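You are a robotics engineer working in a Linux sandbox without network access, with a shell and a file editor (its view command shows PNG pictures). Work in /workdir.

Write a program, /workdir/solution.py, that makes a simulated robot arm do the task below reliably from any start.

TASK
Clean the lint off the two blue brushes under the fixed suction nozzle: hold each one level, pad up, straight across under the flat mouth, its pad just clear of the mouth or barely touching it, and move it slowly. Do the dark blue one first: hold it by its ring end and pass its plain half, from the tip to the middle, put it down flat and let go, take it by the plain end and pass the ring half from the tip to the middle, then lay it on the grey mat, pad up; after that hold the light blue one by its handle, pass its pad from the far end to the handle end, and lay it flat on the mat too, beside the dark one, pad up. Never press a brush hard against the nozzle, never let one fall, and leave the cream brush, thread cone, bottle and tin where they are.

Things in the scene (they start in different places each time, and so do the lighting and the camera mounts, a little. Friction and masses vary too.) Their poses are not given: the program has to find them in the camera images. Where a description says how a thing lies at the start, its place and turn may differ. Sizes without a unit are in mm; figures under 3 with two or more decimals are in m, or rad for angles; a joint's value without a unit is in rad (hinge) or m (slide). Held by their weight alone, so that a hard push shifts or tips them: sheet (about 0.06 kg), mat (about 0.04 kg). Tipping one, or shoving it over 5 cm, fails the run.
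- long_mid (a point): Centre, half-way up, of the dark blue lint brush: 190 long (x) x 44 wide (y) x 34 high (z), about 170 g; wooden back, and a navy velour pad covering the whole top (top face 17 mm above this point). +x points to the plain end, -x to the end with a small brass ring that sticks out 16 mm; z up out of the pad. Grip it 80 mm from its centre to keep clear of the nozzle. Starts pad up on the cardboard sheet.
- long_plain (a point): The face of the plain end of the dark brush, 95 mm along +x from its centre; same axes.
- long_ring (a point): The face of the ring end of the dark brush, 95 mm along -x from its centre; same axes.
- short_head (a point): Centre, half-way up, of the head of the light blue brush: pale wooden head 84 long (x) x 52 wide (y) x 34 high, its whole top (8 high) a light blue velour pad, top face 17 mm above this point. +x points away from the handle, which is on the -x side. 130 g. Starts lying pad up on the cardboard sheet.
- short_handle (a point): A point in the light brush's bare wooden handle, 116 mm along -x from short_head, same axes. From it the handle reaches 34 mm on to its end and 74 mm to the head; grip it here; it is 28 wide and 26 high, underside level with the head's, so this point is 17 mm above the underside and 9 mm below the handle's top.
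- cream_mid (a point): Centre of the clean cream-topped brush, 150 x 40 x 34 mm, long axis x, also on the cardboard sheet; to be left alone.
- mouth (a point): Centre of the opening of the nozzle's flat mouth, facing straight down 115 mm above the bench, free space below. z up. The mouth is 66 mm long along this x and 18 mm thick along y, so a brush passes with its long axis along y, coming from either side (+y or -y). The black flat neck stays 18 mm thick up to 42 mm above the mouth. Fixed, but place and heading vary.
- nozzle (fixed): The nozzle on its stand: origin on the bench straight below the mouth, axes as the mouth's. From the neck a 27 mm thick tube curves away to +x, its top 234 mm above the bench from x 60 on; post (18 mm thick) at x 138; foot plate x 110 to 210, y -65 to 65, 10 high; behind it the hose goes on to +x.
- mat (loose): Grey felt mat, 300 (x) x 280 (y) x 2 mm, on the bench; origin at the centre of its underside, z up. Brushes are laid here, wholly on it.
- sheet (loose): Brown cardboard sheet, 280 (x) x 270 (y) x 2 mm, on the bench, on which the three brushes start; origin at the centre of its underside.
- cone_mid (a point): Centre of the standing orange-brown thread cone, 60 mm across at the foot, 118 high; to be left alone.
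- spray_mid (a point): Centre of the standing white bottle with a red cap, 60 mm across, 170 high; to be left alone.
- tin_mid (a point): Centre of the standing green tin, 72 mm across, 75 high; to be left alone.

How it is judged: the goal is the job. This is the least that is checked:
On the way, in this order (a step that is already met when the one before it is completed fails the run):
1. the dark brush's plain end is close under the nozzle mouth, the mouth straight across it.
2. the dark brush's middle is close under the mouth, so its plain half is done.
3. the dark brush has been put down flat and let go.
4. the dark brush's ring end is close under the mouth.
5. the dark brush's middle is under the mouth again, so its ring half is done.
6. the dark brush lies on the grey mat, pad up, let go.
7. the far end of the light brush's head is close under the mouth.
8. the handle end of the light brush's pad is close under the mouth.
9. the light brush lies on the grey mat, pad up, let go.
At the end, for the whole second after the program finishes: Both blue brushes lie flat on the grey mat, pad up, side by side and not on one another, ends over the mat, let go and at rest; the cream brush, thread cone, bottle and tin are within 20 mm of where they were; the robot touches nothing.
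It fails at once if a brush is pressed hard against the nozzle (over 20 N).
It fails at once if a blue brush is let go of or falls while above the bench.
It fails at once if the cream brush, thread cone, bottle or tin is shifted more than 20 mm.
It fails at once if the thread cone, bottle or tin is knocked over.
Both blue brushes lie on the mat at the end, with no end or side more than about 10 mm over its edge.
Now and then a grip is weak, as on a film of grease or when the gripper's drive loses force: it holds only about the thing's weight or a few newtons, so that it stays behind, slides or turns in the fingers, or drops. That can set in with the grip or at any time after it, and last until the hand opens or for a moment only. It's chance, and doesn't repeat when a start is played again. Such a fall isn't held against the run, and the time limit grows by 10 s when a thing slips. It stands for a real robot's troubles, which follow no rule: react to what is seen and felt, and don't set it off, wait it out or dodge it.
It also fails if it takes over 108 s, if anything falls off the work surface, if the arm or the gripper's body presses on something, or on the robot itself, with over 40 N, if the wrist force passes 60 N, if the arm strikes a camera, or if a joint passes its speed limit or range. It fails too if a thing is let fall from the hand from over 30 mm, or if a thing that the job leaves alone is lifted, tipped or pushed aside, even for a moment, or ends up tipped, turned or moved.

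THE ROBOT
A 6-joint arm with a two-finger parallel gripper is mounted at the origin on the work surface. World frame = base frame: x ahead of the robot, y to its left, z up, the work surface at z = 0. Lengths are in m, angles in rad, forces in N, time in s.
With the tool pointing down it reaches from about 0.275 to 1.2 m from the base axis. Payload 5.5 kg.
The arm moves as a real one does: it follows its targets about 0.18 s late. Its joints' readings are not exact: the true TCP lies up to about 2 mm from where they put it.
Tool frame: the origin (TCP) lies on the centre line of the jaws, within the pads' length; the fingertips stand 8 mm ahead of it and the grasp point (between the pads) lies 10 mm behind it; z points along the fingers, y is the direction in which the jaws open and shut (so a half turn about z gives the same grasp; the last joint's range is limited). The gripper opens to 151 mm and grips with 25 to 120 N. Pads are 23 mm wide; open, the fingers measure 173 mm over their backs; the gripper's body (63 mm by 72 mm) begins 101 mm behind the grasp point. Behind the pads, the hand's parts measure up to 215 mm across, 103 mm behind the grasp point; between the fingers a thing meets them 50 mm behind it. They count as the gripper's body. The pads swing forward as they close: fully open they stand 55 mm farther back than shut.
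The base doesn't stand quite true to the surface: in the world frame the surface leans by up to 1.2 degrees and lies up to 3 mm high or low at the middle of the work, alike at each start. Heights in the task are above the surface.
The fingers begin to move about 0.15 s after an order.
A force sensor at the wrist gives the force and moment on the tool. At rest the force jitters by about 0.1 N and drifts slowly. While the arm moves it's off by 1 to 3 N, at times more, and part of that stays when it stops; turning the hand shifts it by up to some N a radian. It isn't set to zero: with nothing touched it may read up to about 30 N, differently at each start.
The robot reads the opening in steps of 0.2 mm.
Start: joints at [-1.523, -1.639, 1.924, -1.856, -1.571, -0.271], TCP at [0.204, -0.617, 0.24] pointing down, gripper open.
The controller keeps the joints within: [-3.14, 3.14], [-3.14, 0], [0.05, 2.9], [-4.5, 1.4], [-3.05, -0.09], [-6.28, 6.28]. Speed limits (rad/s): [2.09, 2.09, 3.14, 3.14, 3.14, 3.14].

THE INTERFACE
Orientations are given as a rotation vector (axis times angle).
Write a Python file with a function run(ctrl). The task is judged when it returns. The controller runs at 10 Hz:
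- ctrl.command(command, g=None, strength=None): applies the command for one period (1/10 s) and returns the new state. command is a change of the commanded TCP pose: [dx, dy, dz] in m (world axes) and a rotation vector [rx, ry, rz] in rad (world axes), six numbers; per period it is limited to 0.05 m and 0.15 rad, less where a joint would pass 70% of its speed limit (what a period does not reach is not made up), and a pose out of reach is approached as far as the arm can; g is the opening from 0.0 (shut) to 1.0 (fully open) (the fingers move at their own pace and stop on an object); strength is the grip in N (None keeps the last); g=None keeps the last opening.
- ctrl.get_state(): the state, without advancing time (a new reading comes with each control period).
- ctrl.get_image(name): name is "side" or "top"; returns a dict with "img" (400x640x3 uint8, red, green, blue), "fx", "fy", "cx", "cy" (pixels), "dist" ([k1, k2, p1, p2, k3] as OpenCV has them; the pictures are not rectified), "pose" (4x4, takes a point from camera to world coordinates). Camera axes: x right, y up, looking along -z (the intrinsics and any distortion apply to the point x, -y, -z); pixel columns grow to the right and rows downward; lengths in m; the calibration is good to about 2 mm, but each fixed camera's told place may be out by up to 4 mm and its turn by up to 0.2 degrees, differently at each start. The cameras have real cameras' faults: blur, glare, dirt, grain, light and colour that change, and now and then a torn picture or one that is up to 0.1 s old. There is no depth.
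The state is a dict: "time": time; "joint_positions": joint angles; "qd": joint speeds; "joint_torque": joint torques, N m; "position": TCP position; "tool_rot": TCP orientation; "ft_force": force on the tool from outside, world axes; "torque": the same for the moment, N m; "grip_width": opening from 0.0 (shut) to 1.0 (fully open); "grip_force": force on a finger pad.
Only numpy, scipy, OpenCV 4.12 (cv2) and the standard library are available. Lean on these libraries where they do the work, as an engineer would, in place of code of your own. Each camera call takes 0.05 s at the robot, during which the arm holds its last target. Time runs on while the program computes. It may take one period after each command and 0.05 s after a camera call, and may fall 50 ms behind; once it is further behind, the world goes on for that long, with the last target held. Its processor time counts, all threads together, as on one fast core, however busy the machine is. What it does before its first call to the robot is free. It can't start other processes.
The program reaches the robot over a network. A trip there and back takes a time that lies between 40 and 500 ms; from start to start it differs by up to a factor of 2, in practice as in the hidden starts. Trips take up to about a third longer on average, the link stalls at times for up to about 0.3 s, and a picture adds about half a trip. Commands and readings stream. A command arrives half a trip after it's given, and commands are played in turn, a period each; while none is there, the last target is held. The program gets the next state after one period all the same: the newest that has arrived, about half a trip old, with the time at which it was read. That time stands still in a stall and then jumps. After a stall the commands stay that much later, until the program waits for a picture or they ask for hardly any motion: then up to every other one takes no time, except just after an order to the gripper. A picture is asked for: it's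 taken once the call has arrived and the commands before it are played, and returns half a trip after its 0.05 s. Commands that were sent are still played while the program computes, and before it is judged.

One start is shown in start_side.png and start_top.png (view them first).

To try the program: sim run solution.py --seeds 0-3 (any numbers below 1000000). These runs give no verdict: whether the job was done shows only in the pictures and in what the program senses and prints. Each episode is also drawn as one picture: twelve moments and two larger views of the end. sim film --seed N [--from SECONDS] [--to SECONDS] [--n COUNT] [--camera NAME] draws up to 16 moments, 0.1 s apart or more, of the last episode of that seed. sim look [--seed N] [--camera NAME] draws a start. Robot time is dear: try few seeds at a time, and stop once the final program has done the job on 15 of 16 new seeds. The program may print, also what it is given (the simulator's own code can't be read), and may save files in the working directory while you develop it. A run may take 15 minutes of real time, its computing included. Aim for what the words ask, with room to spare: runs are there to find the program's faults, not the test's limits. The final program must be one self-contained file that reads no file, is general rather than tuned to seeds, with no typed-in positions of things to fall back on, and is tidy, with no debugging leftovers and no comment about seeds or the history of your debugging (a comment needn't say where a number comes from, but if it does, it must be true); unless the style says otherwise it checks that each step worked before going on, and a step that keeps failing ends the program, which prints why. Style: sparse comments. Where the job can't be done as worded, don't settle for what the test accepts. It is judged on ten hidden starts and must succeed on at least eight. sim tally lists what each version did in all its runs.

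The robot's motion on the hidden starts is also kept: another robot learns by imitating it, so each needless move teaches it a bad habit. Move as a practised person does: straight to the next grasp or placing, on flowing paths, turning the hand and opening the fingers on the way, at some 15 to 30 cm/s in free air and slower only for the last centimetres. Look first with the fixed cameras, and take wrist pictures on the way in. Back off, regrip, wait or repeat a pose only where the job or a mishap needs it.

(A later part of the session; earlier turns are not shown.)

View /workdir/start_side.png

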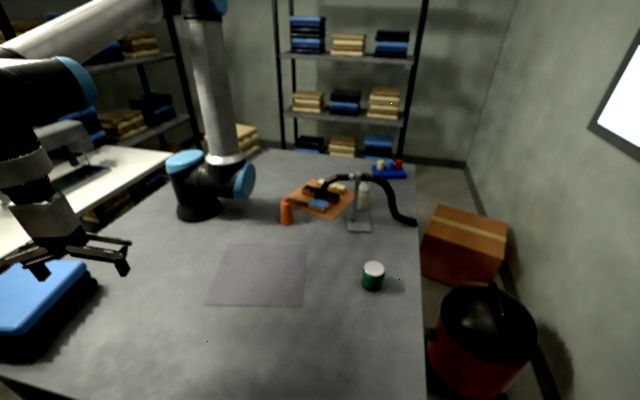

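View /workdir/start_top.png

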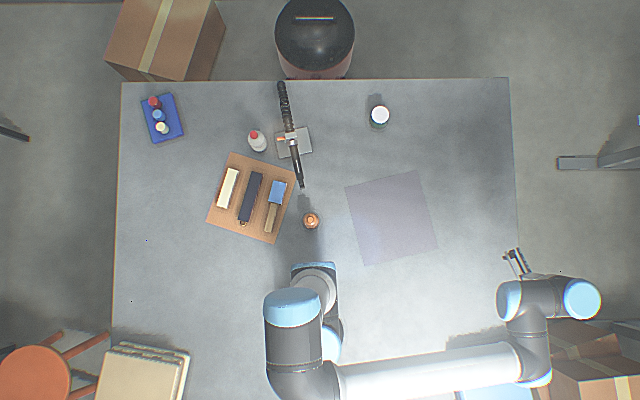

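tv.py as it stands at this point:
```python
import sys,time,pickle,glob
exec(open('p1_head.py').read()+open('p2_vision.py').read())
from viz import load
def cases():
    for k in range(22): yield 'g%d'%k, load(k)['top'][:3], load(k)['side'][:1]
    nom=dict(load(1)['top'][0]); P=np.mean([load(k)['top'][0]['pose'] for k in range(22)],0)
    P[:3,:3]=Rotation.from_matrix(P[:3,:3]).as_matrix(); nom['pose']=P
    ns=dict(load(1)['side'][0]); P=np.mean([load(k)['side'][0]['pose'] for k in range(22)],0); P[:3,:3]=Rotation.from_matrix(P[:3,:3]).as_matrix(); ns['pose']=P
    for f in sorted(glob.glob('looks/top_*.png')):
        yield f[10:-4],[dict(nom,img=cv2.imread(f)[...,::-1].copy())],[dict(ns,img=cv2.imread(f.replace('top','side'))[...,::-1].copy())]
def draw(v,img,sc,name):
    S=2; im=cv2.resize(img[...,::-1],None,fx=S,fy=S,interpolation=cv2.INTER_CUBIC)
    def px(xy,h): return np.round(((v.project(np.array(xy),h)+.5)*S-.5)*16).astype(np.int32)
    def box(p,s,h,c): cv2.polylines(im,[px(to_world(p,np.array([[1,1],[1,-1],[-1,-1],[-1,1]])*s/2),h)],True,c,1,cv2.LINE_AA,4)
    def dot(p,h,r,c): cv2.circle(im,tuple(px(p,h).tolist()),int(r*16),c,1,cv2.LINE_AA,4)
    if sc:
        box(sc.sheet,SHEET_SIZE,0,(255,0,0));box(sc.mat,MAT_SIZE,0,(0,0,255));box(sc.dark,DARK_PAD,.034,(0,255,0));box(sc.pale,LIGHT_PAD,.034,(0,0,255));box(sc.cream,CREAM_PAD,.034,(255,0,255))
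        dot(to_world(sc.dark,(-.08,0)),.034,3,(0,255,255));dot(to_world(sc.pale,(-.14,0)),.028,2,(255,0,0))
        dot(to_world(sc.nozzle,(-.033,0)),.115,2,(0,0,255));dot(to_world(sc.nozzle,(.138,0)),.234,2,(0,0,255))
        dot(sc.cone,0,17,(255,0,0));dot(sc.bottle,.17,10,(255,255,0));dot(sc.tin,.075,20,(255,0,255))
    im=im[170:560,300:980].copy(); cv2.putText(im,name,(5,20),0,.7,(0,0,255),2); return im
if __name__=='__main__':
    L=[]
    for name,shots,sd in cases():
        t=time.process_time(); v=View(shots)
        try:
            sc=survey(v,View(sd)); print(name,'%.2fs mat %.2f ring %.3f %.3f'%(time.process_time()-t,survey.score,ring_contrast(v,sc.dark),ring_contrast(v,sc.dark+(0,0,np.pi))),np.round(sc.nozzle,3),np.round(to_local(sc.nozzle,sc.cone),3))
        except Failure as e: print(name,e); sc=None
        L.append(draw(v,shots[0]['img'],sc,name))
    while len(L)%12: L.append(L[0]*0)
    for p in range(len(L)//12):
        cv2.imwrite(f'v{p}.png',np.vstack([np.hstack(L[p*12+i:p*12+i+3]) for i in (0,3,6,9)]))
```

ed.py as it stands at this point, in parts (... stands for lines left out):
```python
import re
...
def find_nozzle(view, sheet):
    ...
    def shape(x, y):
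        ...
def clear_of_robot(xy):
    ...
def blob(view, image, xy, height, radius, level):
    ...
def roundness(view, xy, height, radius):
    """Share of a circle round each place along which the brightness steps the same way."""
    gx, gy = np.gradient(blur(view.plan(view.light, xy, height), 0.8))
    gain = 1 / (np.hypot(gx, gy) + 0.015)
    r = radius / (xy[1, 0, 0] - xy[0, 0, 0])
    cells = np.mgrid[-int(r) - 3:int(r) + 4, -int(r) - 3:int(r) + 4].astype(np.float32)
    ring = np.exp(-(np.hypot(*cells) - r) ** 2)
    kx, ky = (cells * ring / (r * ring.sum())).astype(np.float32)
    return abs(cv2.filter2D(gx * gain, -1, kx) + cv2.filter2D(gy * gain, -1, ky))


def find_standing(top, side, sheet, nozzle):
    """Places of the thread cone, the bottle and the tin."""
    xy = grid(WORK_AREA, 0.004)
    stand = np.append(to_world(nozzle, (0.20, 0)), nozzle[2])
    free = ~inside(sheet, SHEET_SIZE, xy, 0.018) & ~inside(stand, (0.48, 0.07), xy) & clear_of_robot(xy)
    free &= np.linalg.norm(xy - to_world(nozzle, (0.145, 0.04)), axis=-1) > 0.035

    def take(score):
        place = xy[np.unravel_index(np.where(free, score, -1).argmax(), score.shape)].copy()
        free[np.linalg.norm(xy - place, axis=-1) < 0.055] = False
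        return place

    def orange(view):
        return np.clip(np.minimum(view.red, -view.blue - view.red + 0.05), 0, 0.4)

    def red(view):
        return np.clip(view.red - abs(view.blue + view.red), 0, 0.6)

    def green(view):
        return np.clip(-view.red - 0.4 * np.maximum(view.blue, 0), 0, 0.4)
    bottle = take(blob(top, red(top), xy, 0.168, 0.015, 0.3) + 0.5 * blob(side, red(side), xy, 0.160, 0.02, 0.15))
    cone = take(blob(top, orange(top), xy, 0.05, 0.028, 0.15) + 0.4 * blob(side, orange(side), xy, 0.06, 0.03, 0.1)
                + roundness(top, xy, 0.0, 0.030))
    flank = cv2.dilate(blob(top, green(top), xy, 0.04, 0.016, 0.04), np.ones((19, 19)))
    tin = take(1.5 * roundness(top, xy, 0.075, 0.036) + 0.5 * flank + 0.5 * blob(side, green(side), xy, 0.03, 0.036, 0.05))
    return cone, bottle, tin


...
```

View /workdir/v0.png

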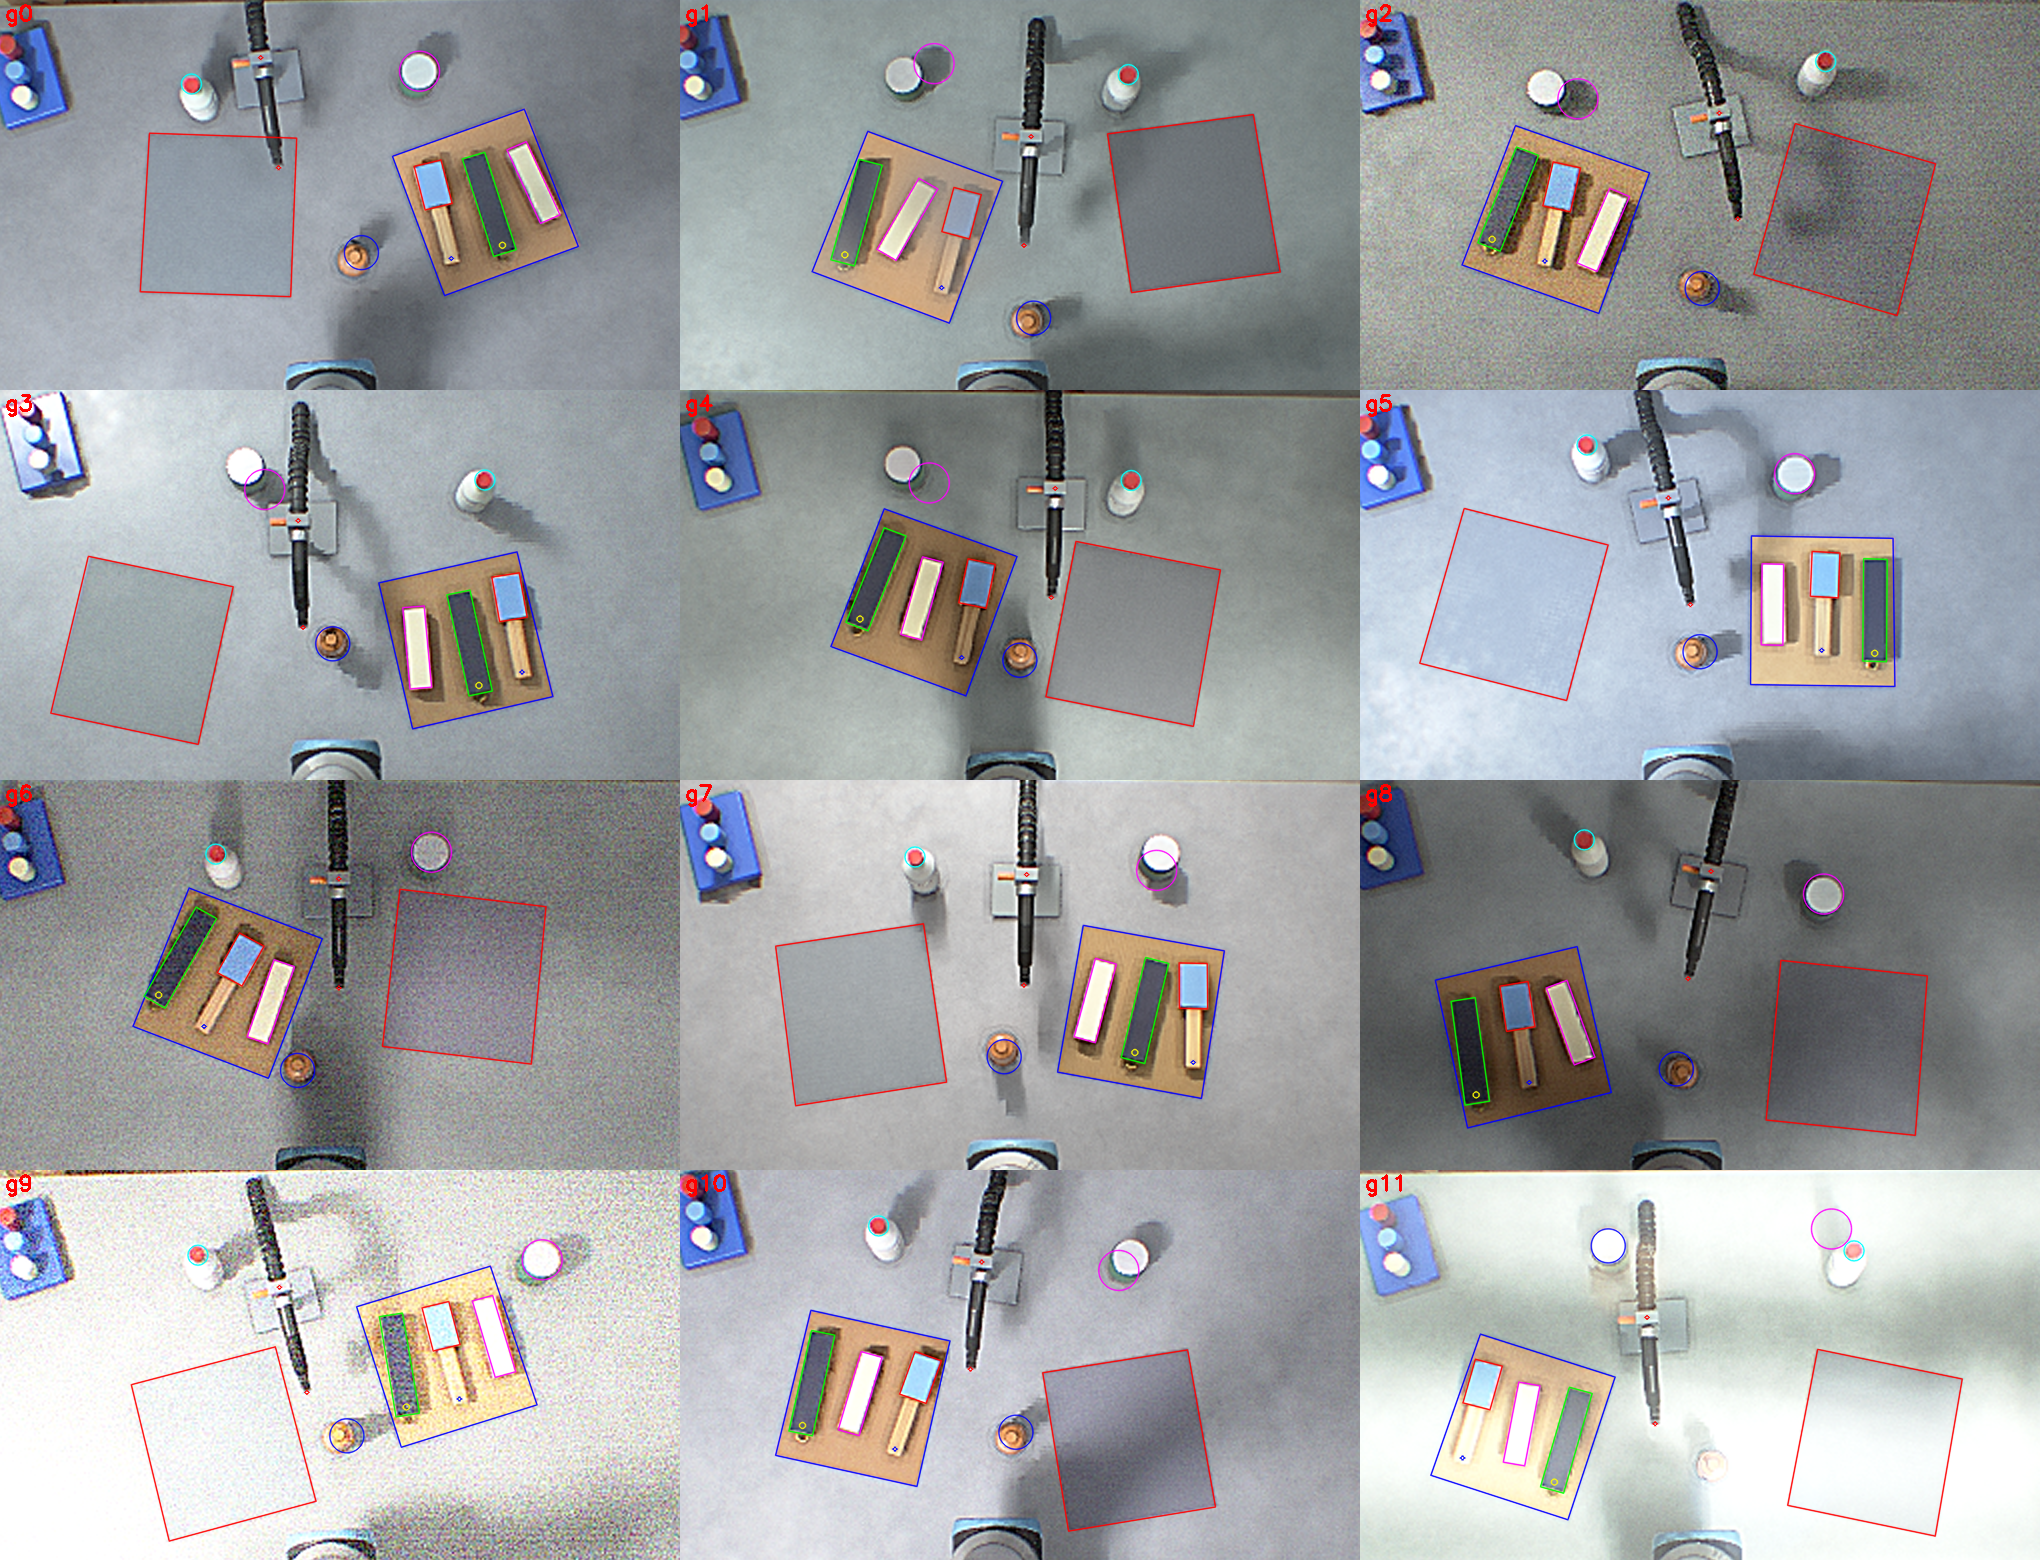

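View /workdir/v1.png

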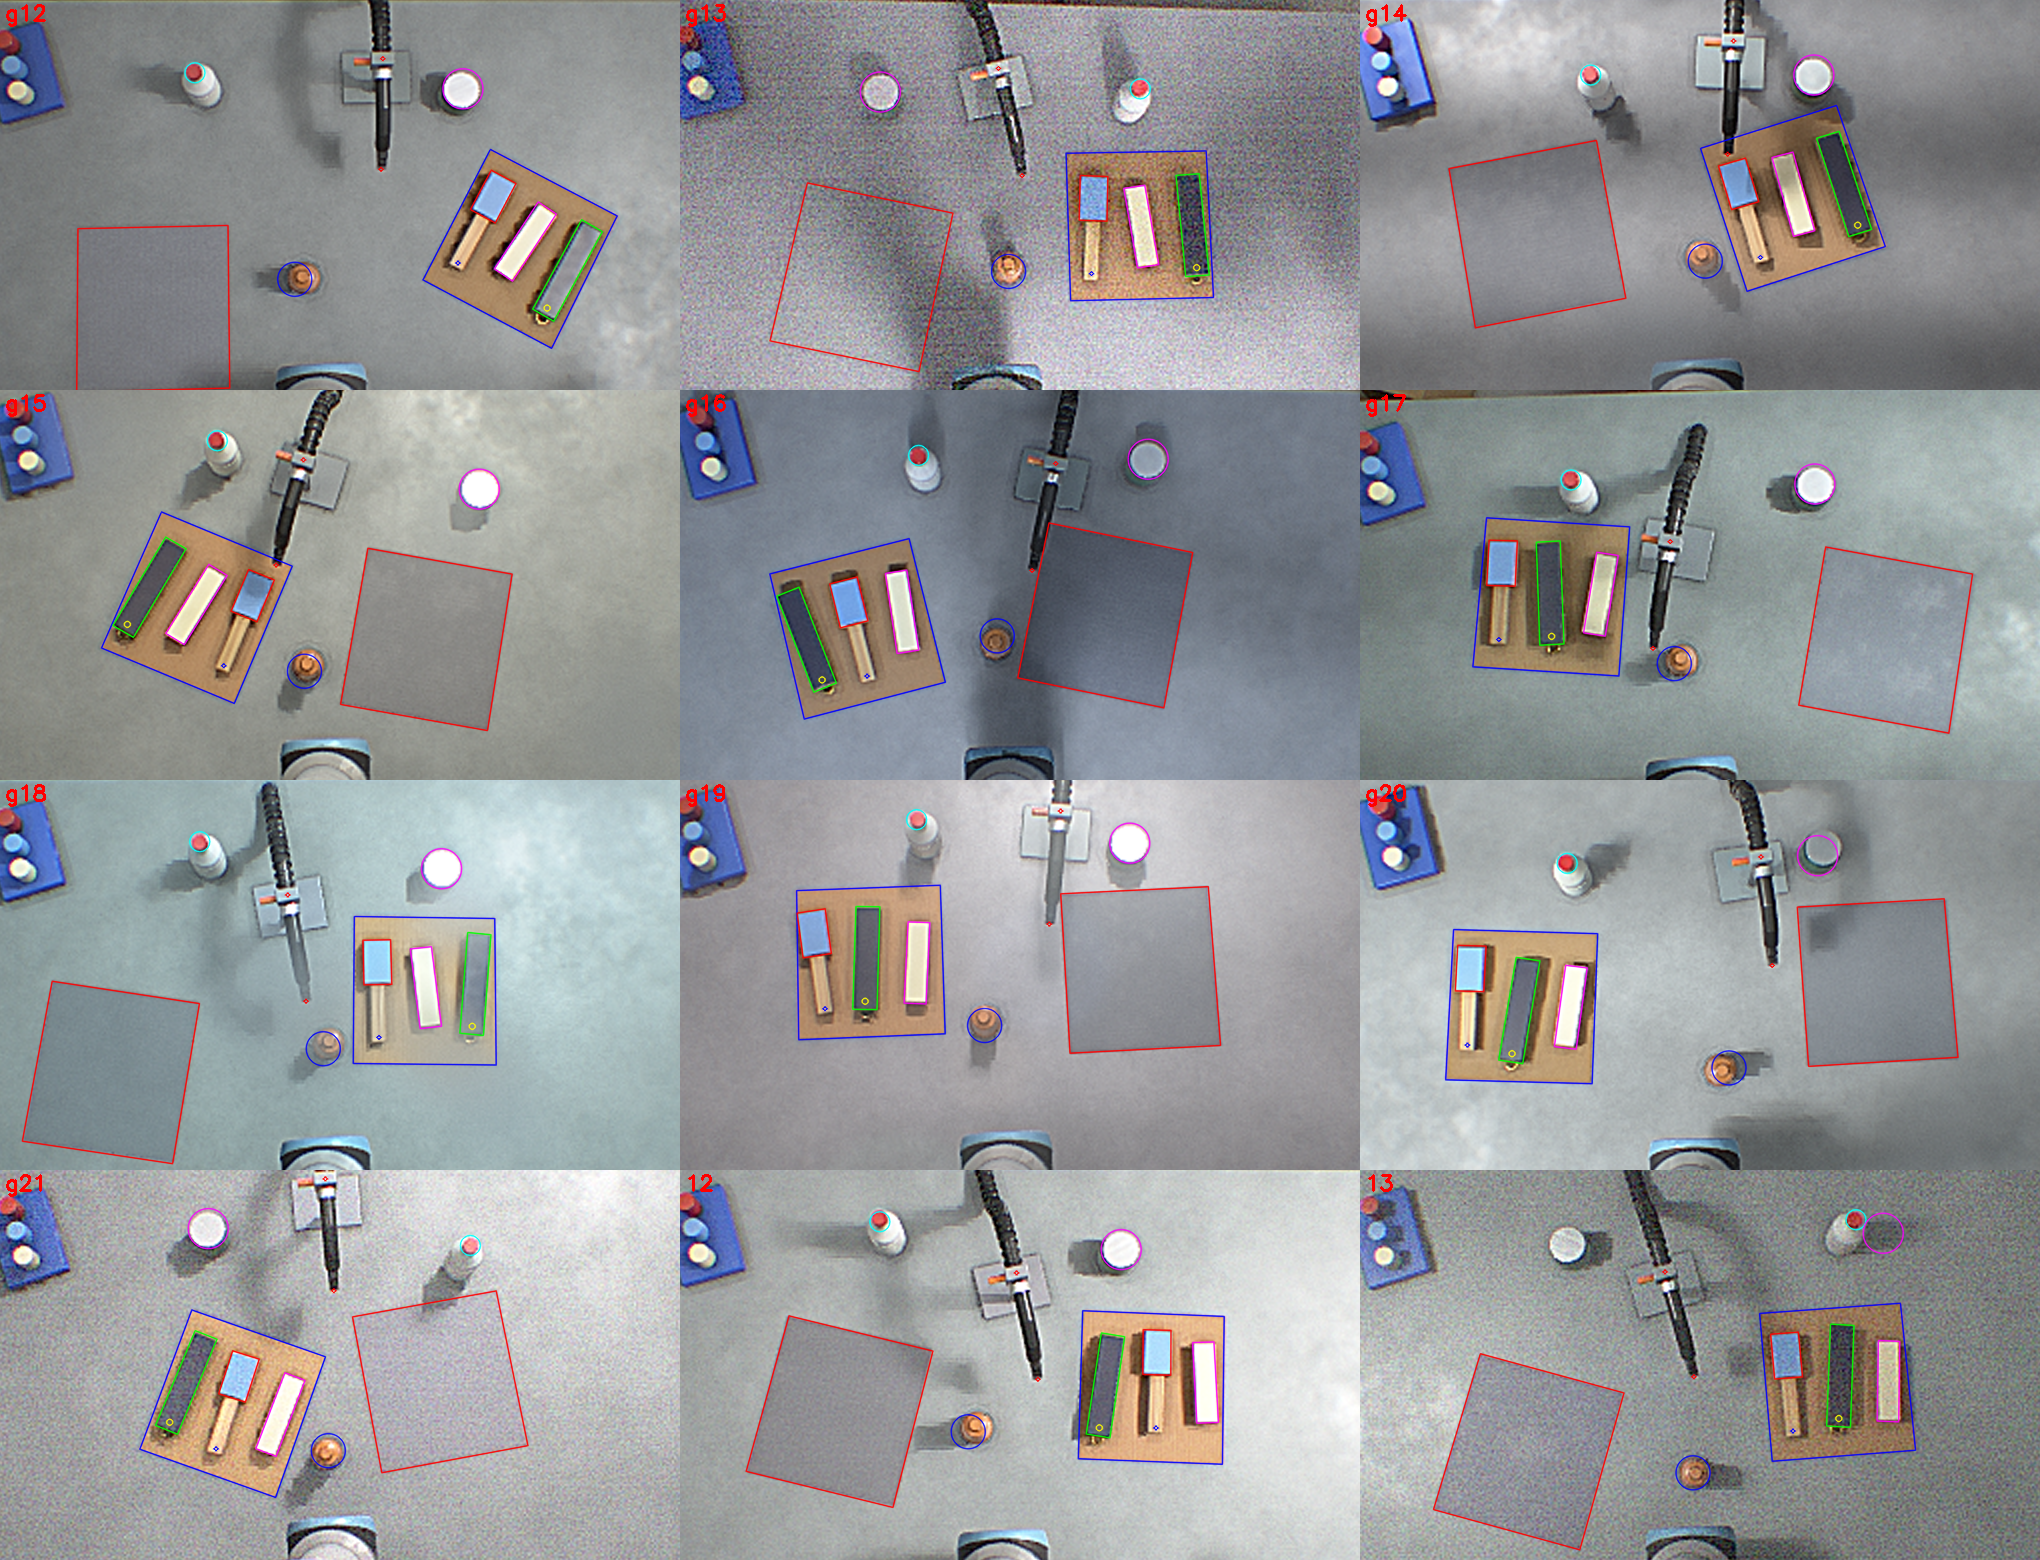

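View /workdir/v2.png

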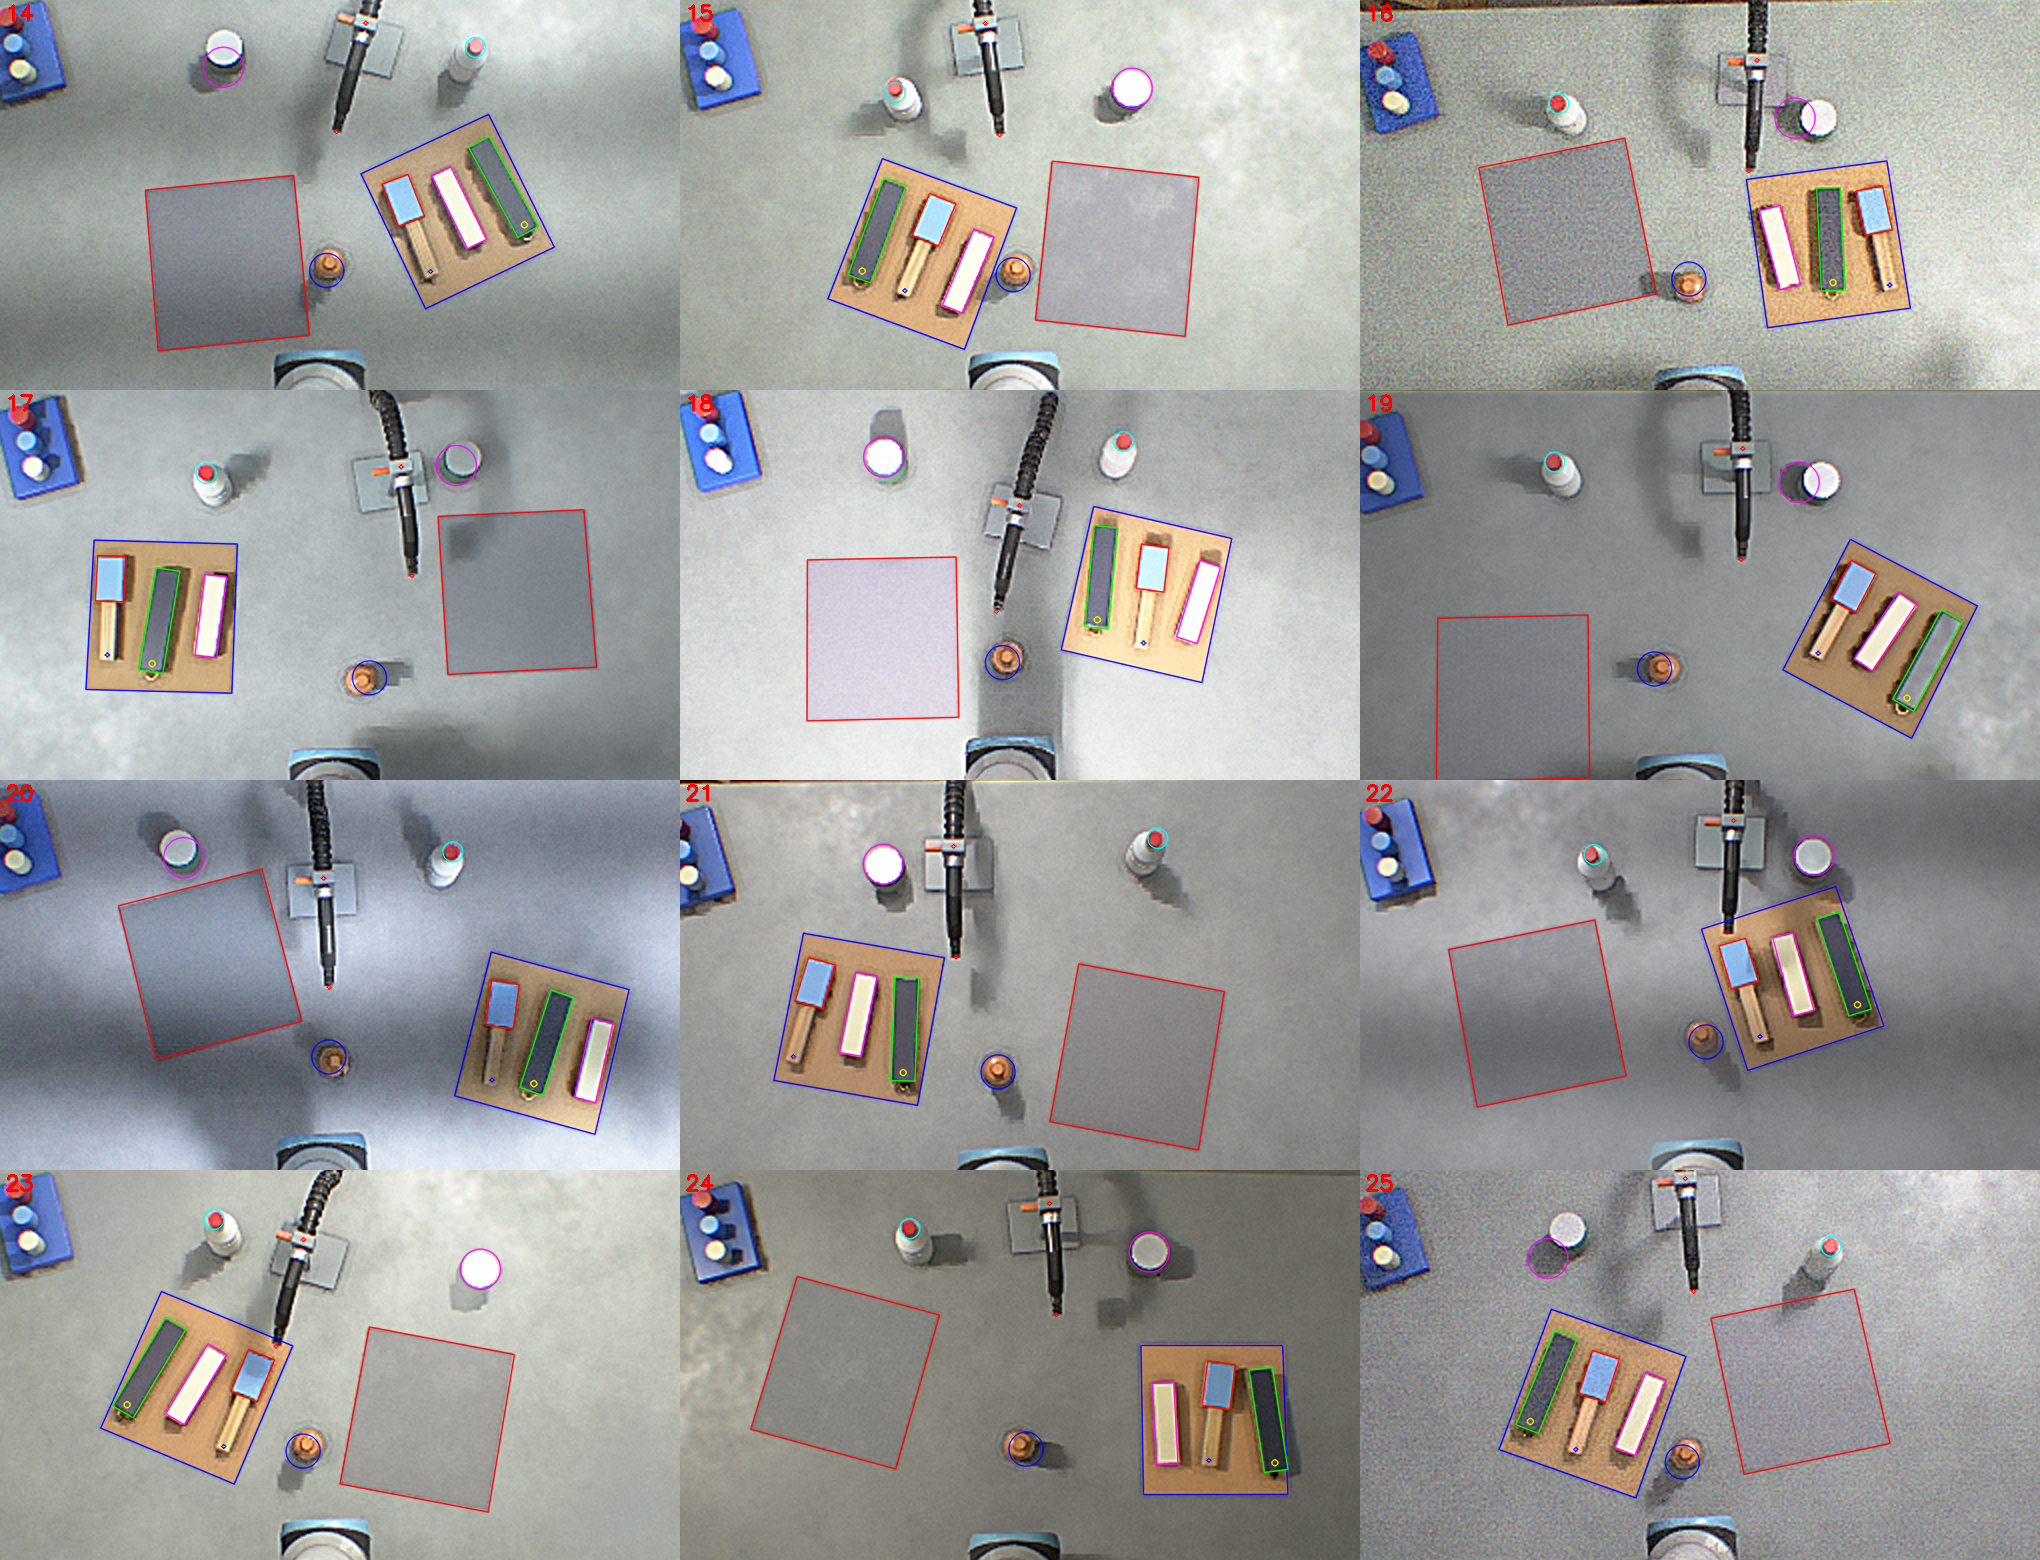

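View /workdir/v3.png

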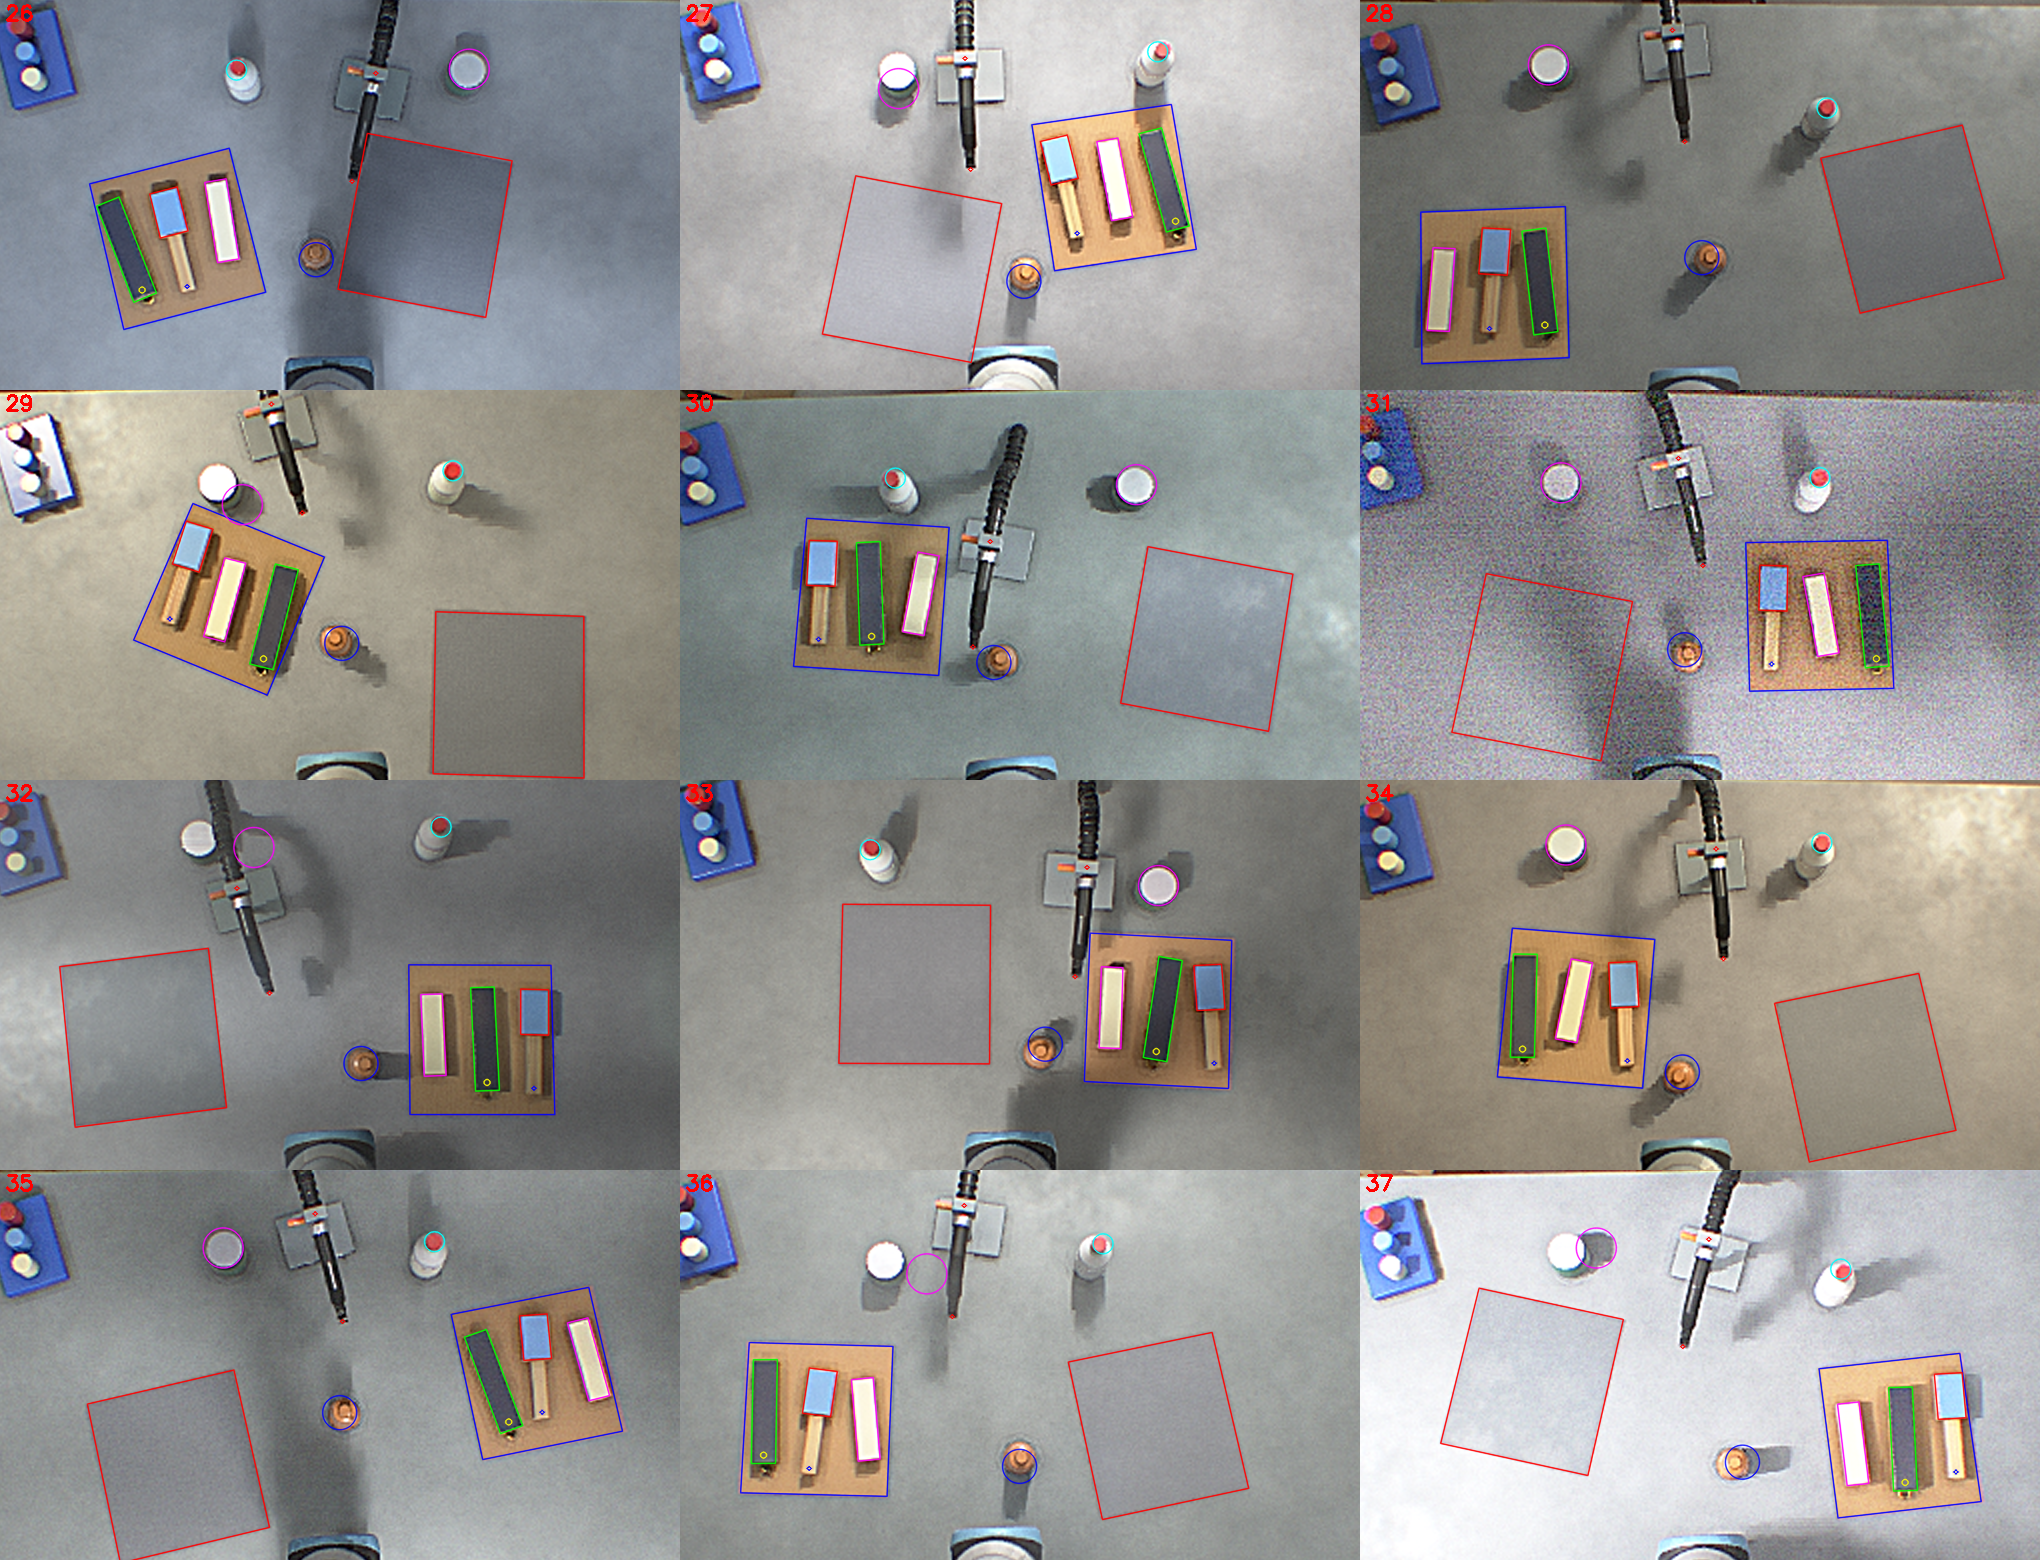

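```bash
cd /workdir; cat > ed.py <<'E'
s=open('p2_vision.py').read()
s=s.replace("along which the brightness steps the same way","along which the brightness falls outward")
s=s.replace("return abs(cv2.filter2D(gx * gain, -1, kx) + cv2.filter2D(gy * gain, -1, ky))","return -cv2.filter2D(gx * gain, -1, kx) - cv2.filter2D(gy * gain, -1, ky)")
s=s.replace("""0.028, 0.15) + 0.4 * blob(side, orange(side), xy, 0.06, 0.03, 0.1)
                + roundness(top, xy, 0.0, 0.030))""","""0.028, 0.1) + 0.6 * blob(side, orange(side), xy, 0.06, 0.03, 0.1))
    rim = unit(np.linspace(0, 2 * np.pi, 32, endpoint=False))
    cone = fit_edges(top, blur(top.red - top.blue, 1), np.append(cone, 0), 0.028 * rim, rim, 0.02)[:2]""")
s=s.replace("0.5 * flank + 0.5 * blob","0.25 * flank + 0.4 * blob")
s=s.replace("free[np.linalg.norm(xy - place, axis=-1) < 0.055]","free[np.linalg.norm(xy - place, axis=-1) < 0.07]")
open('p2_vision.py','w').write(s)
E
python3 ed.py; python3 tv.py | cut -c1-110 | awk '{print $1,$(NF-2),$(NF-1),$NF}' | tr '\n' ';'; python3 -c "
import cv2,numpy as np
L=[cv2.resize(cv2.imread(f'v{i}.png'),None,fx=.5,fy=.5,interpolation=cv2.INTER_AREA) for i in range(5)]
cv2.imwrite('m1.png',np.vstack([np.hstack(L[:2]),np.hstack(L[2:4])]))"
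```

View /workdir/m1.png

```text
g0 [-0.211 -0.11 ];g1 -0.055] [-0.165 -0.012];g2 [-0.13 0.1 ];g3 0.062] [-0.057 -0.052];g4 0.003] [-0.129 0.053];g5 0.218] [-0.113 0.017];g6 0.029] [-0.17 0.072];g7 0.015] [-0.143 0.035];g8 -0.178] [-0.198 -0.027];g9 0.241] [-0.122 -0.035];g10 -0.094] [-0.147 -0.087];g11 0.056] [-0.112 -0.096];g12 0.027] [-0.22 0.14];g13 0.286] [-0.181 0.063];g14 -0.044] [-0.209 0.039];g15 ] [-0.184 -0.105];g16 -0.187] [-0.172 0.035];g17 ] [-0.041 -0.054];g18 [-0.111 -0.03 ];g19 -0.079] [-0.206 0.099];g20 0.186] [-0.198 0.118];g21 0.067] [-0.32 0.038];12 ] [-0.087 0.125];13 0.302] [-0.194 0.047];14 -0.273] [-0.258 -0.054];15 0.149] [-0.272 0.001];16 -0.033] [-0.242 0.093];17 ] [-0.198 0.118];18 [-0.106 -0.04 ];19 [-0.219 0.14 ];20 [-0.165 -0. ];21 0.006] [-0.228 -0.072];22 -0.025] [-0.214 0.038];23 -0.286] [-0.18 -0.103];24 0.111] [-0.254 0.091];25 0.098] [-0.318 0.038];26 -0.205] [-0.168 0.036];27 0.046] [-0.22 -0.091];28 0.132] [-0.243 -0.022];29 0.305] [-0.264 0.007];30 -0.175] [-0.044 -0.056];31 0.264] [-0.181 0.064];32 0.299] [-0.2 -0.126];33 -0.064] [-0.169 0.052];34 0.106] [-0.233 0.099];35 0.295] [-0.189 0.041];36 -0.136] [-0.261 -0.155];37 -0.247] [-0.177 -0.135];38 0.039] [-0.052 0.055];39 0.185] [-0.109 -0.029];40 [-0.177 -0.04 ];41 -0.075] [-0.211 0.099];
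```

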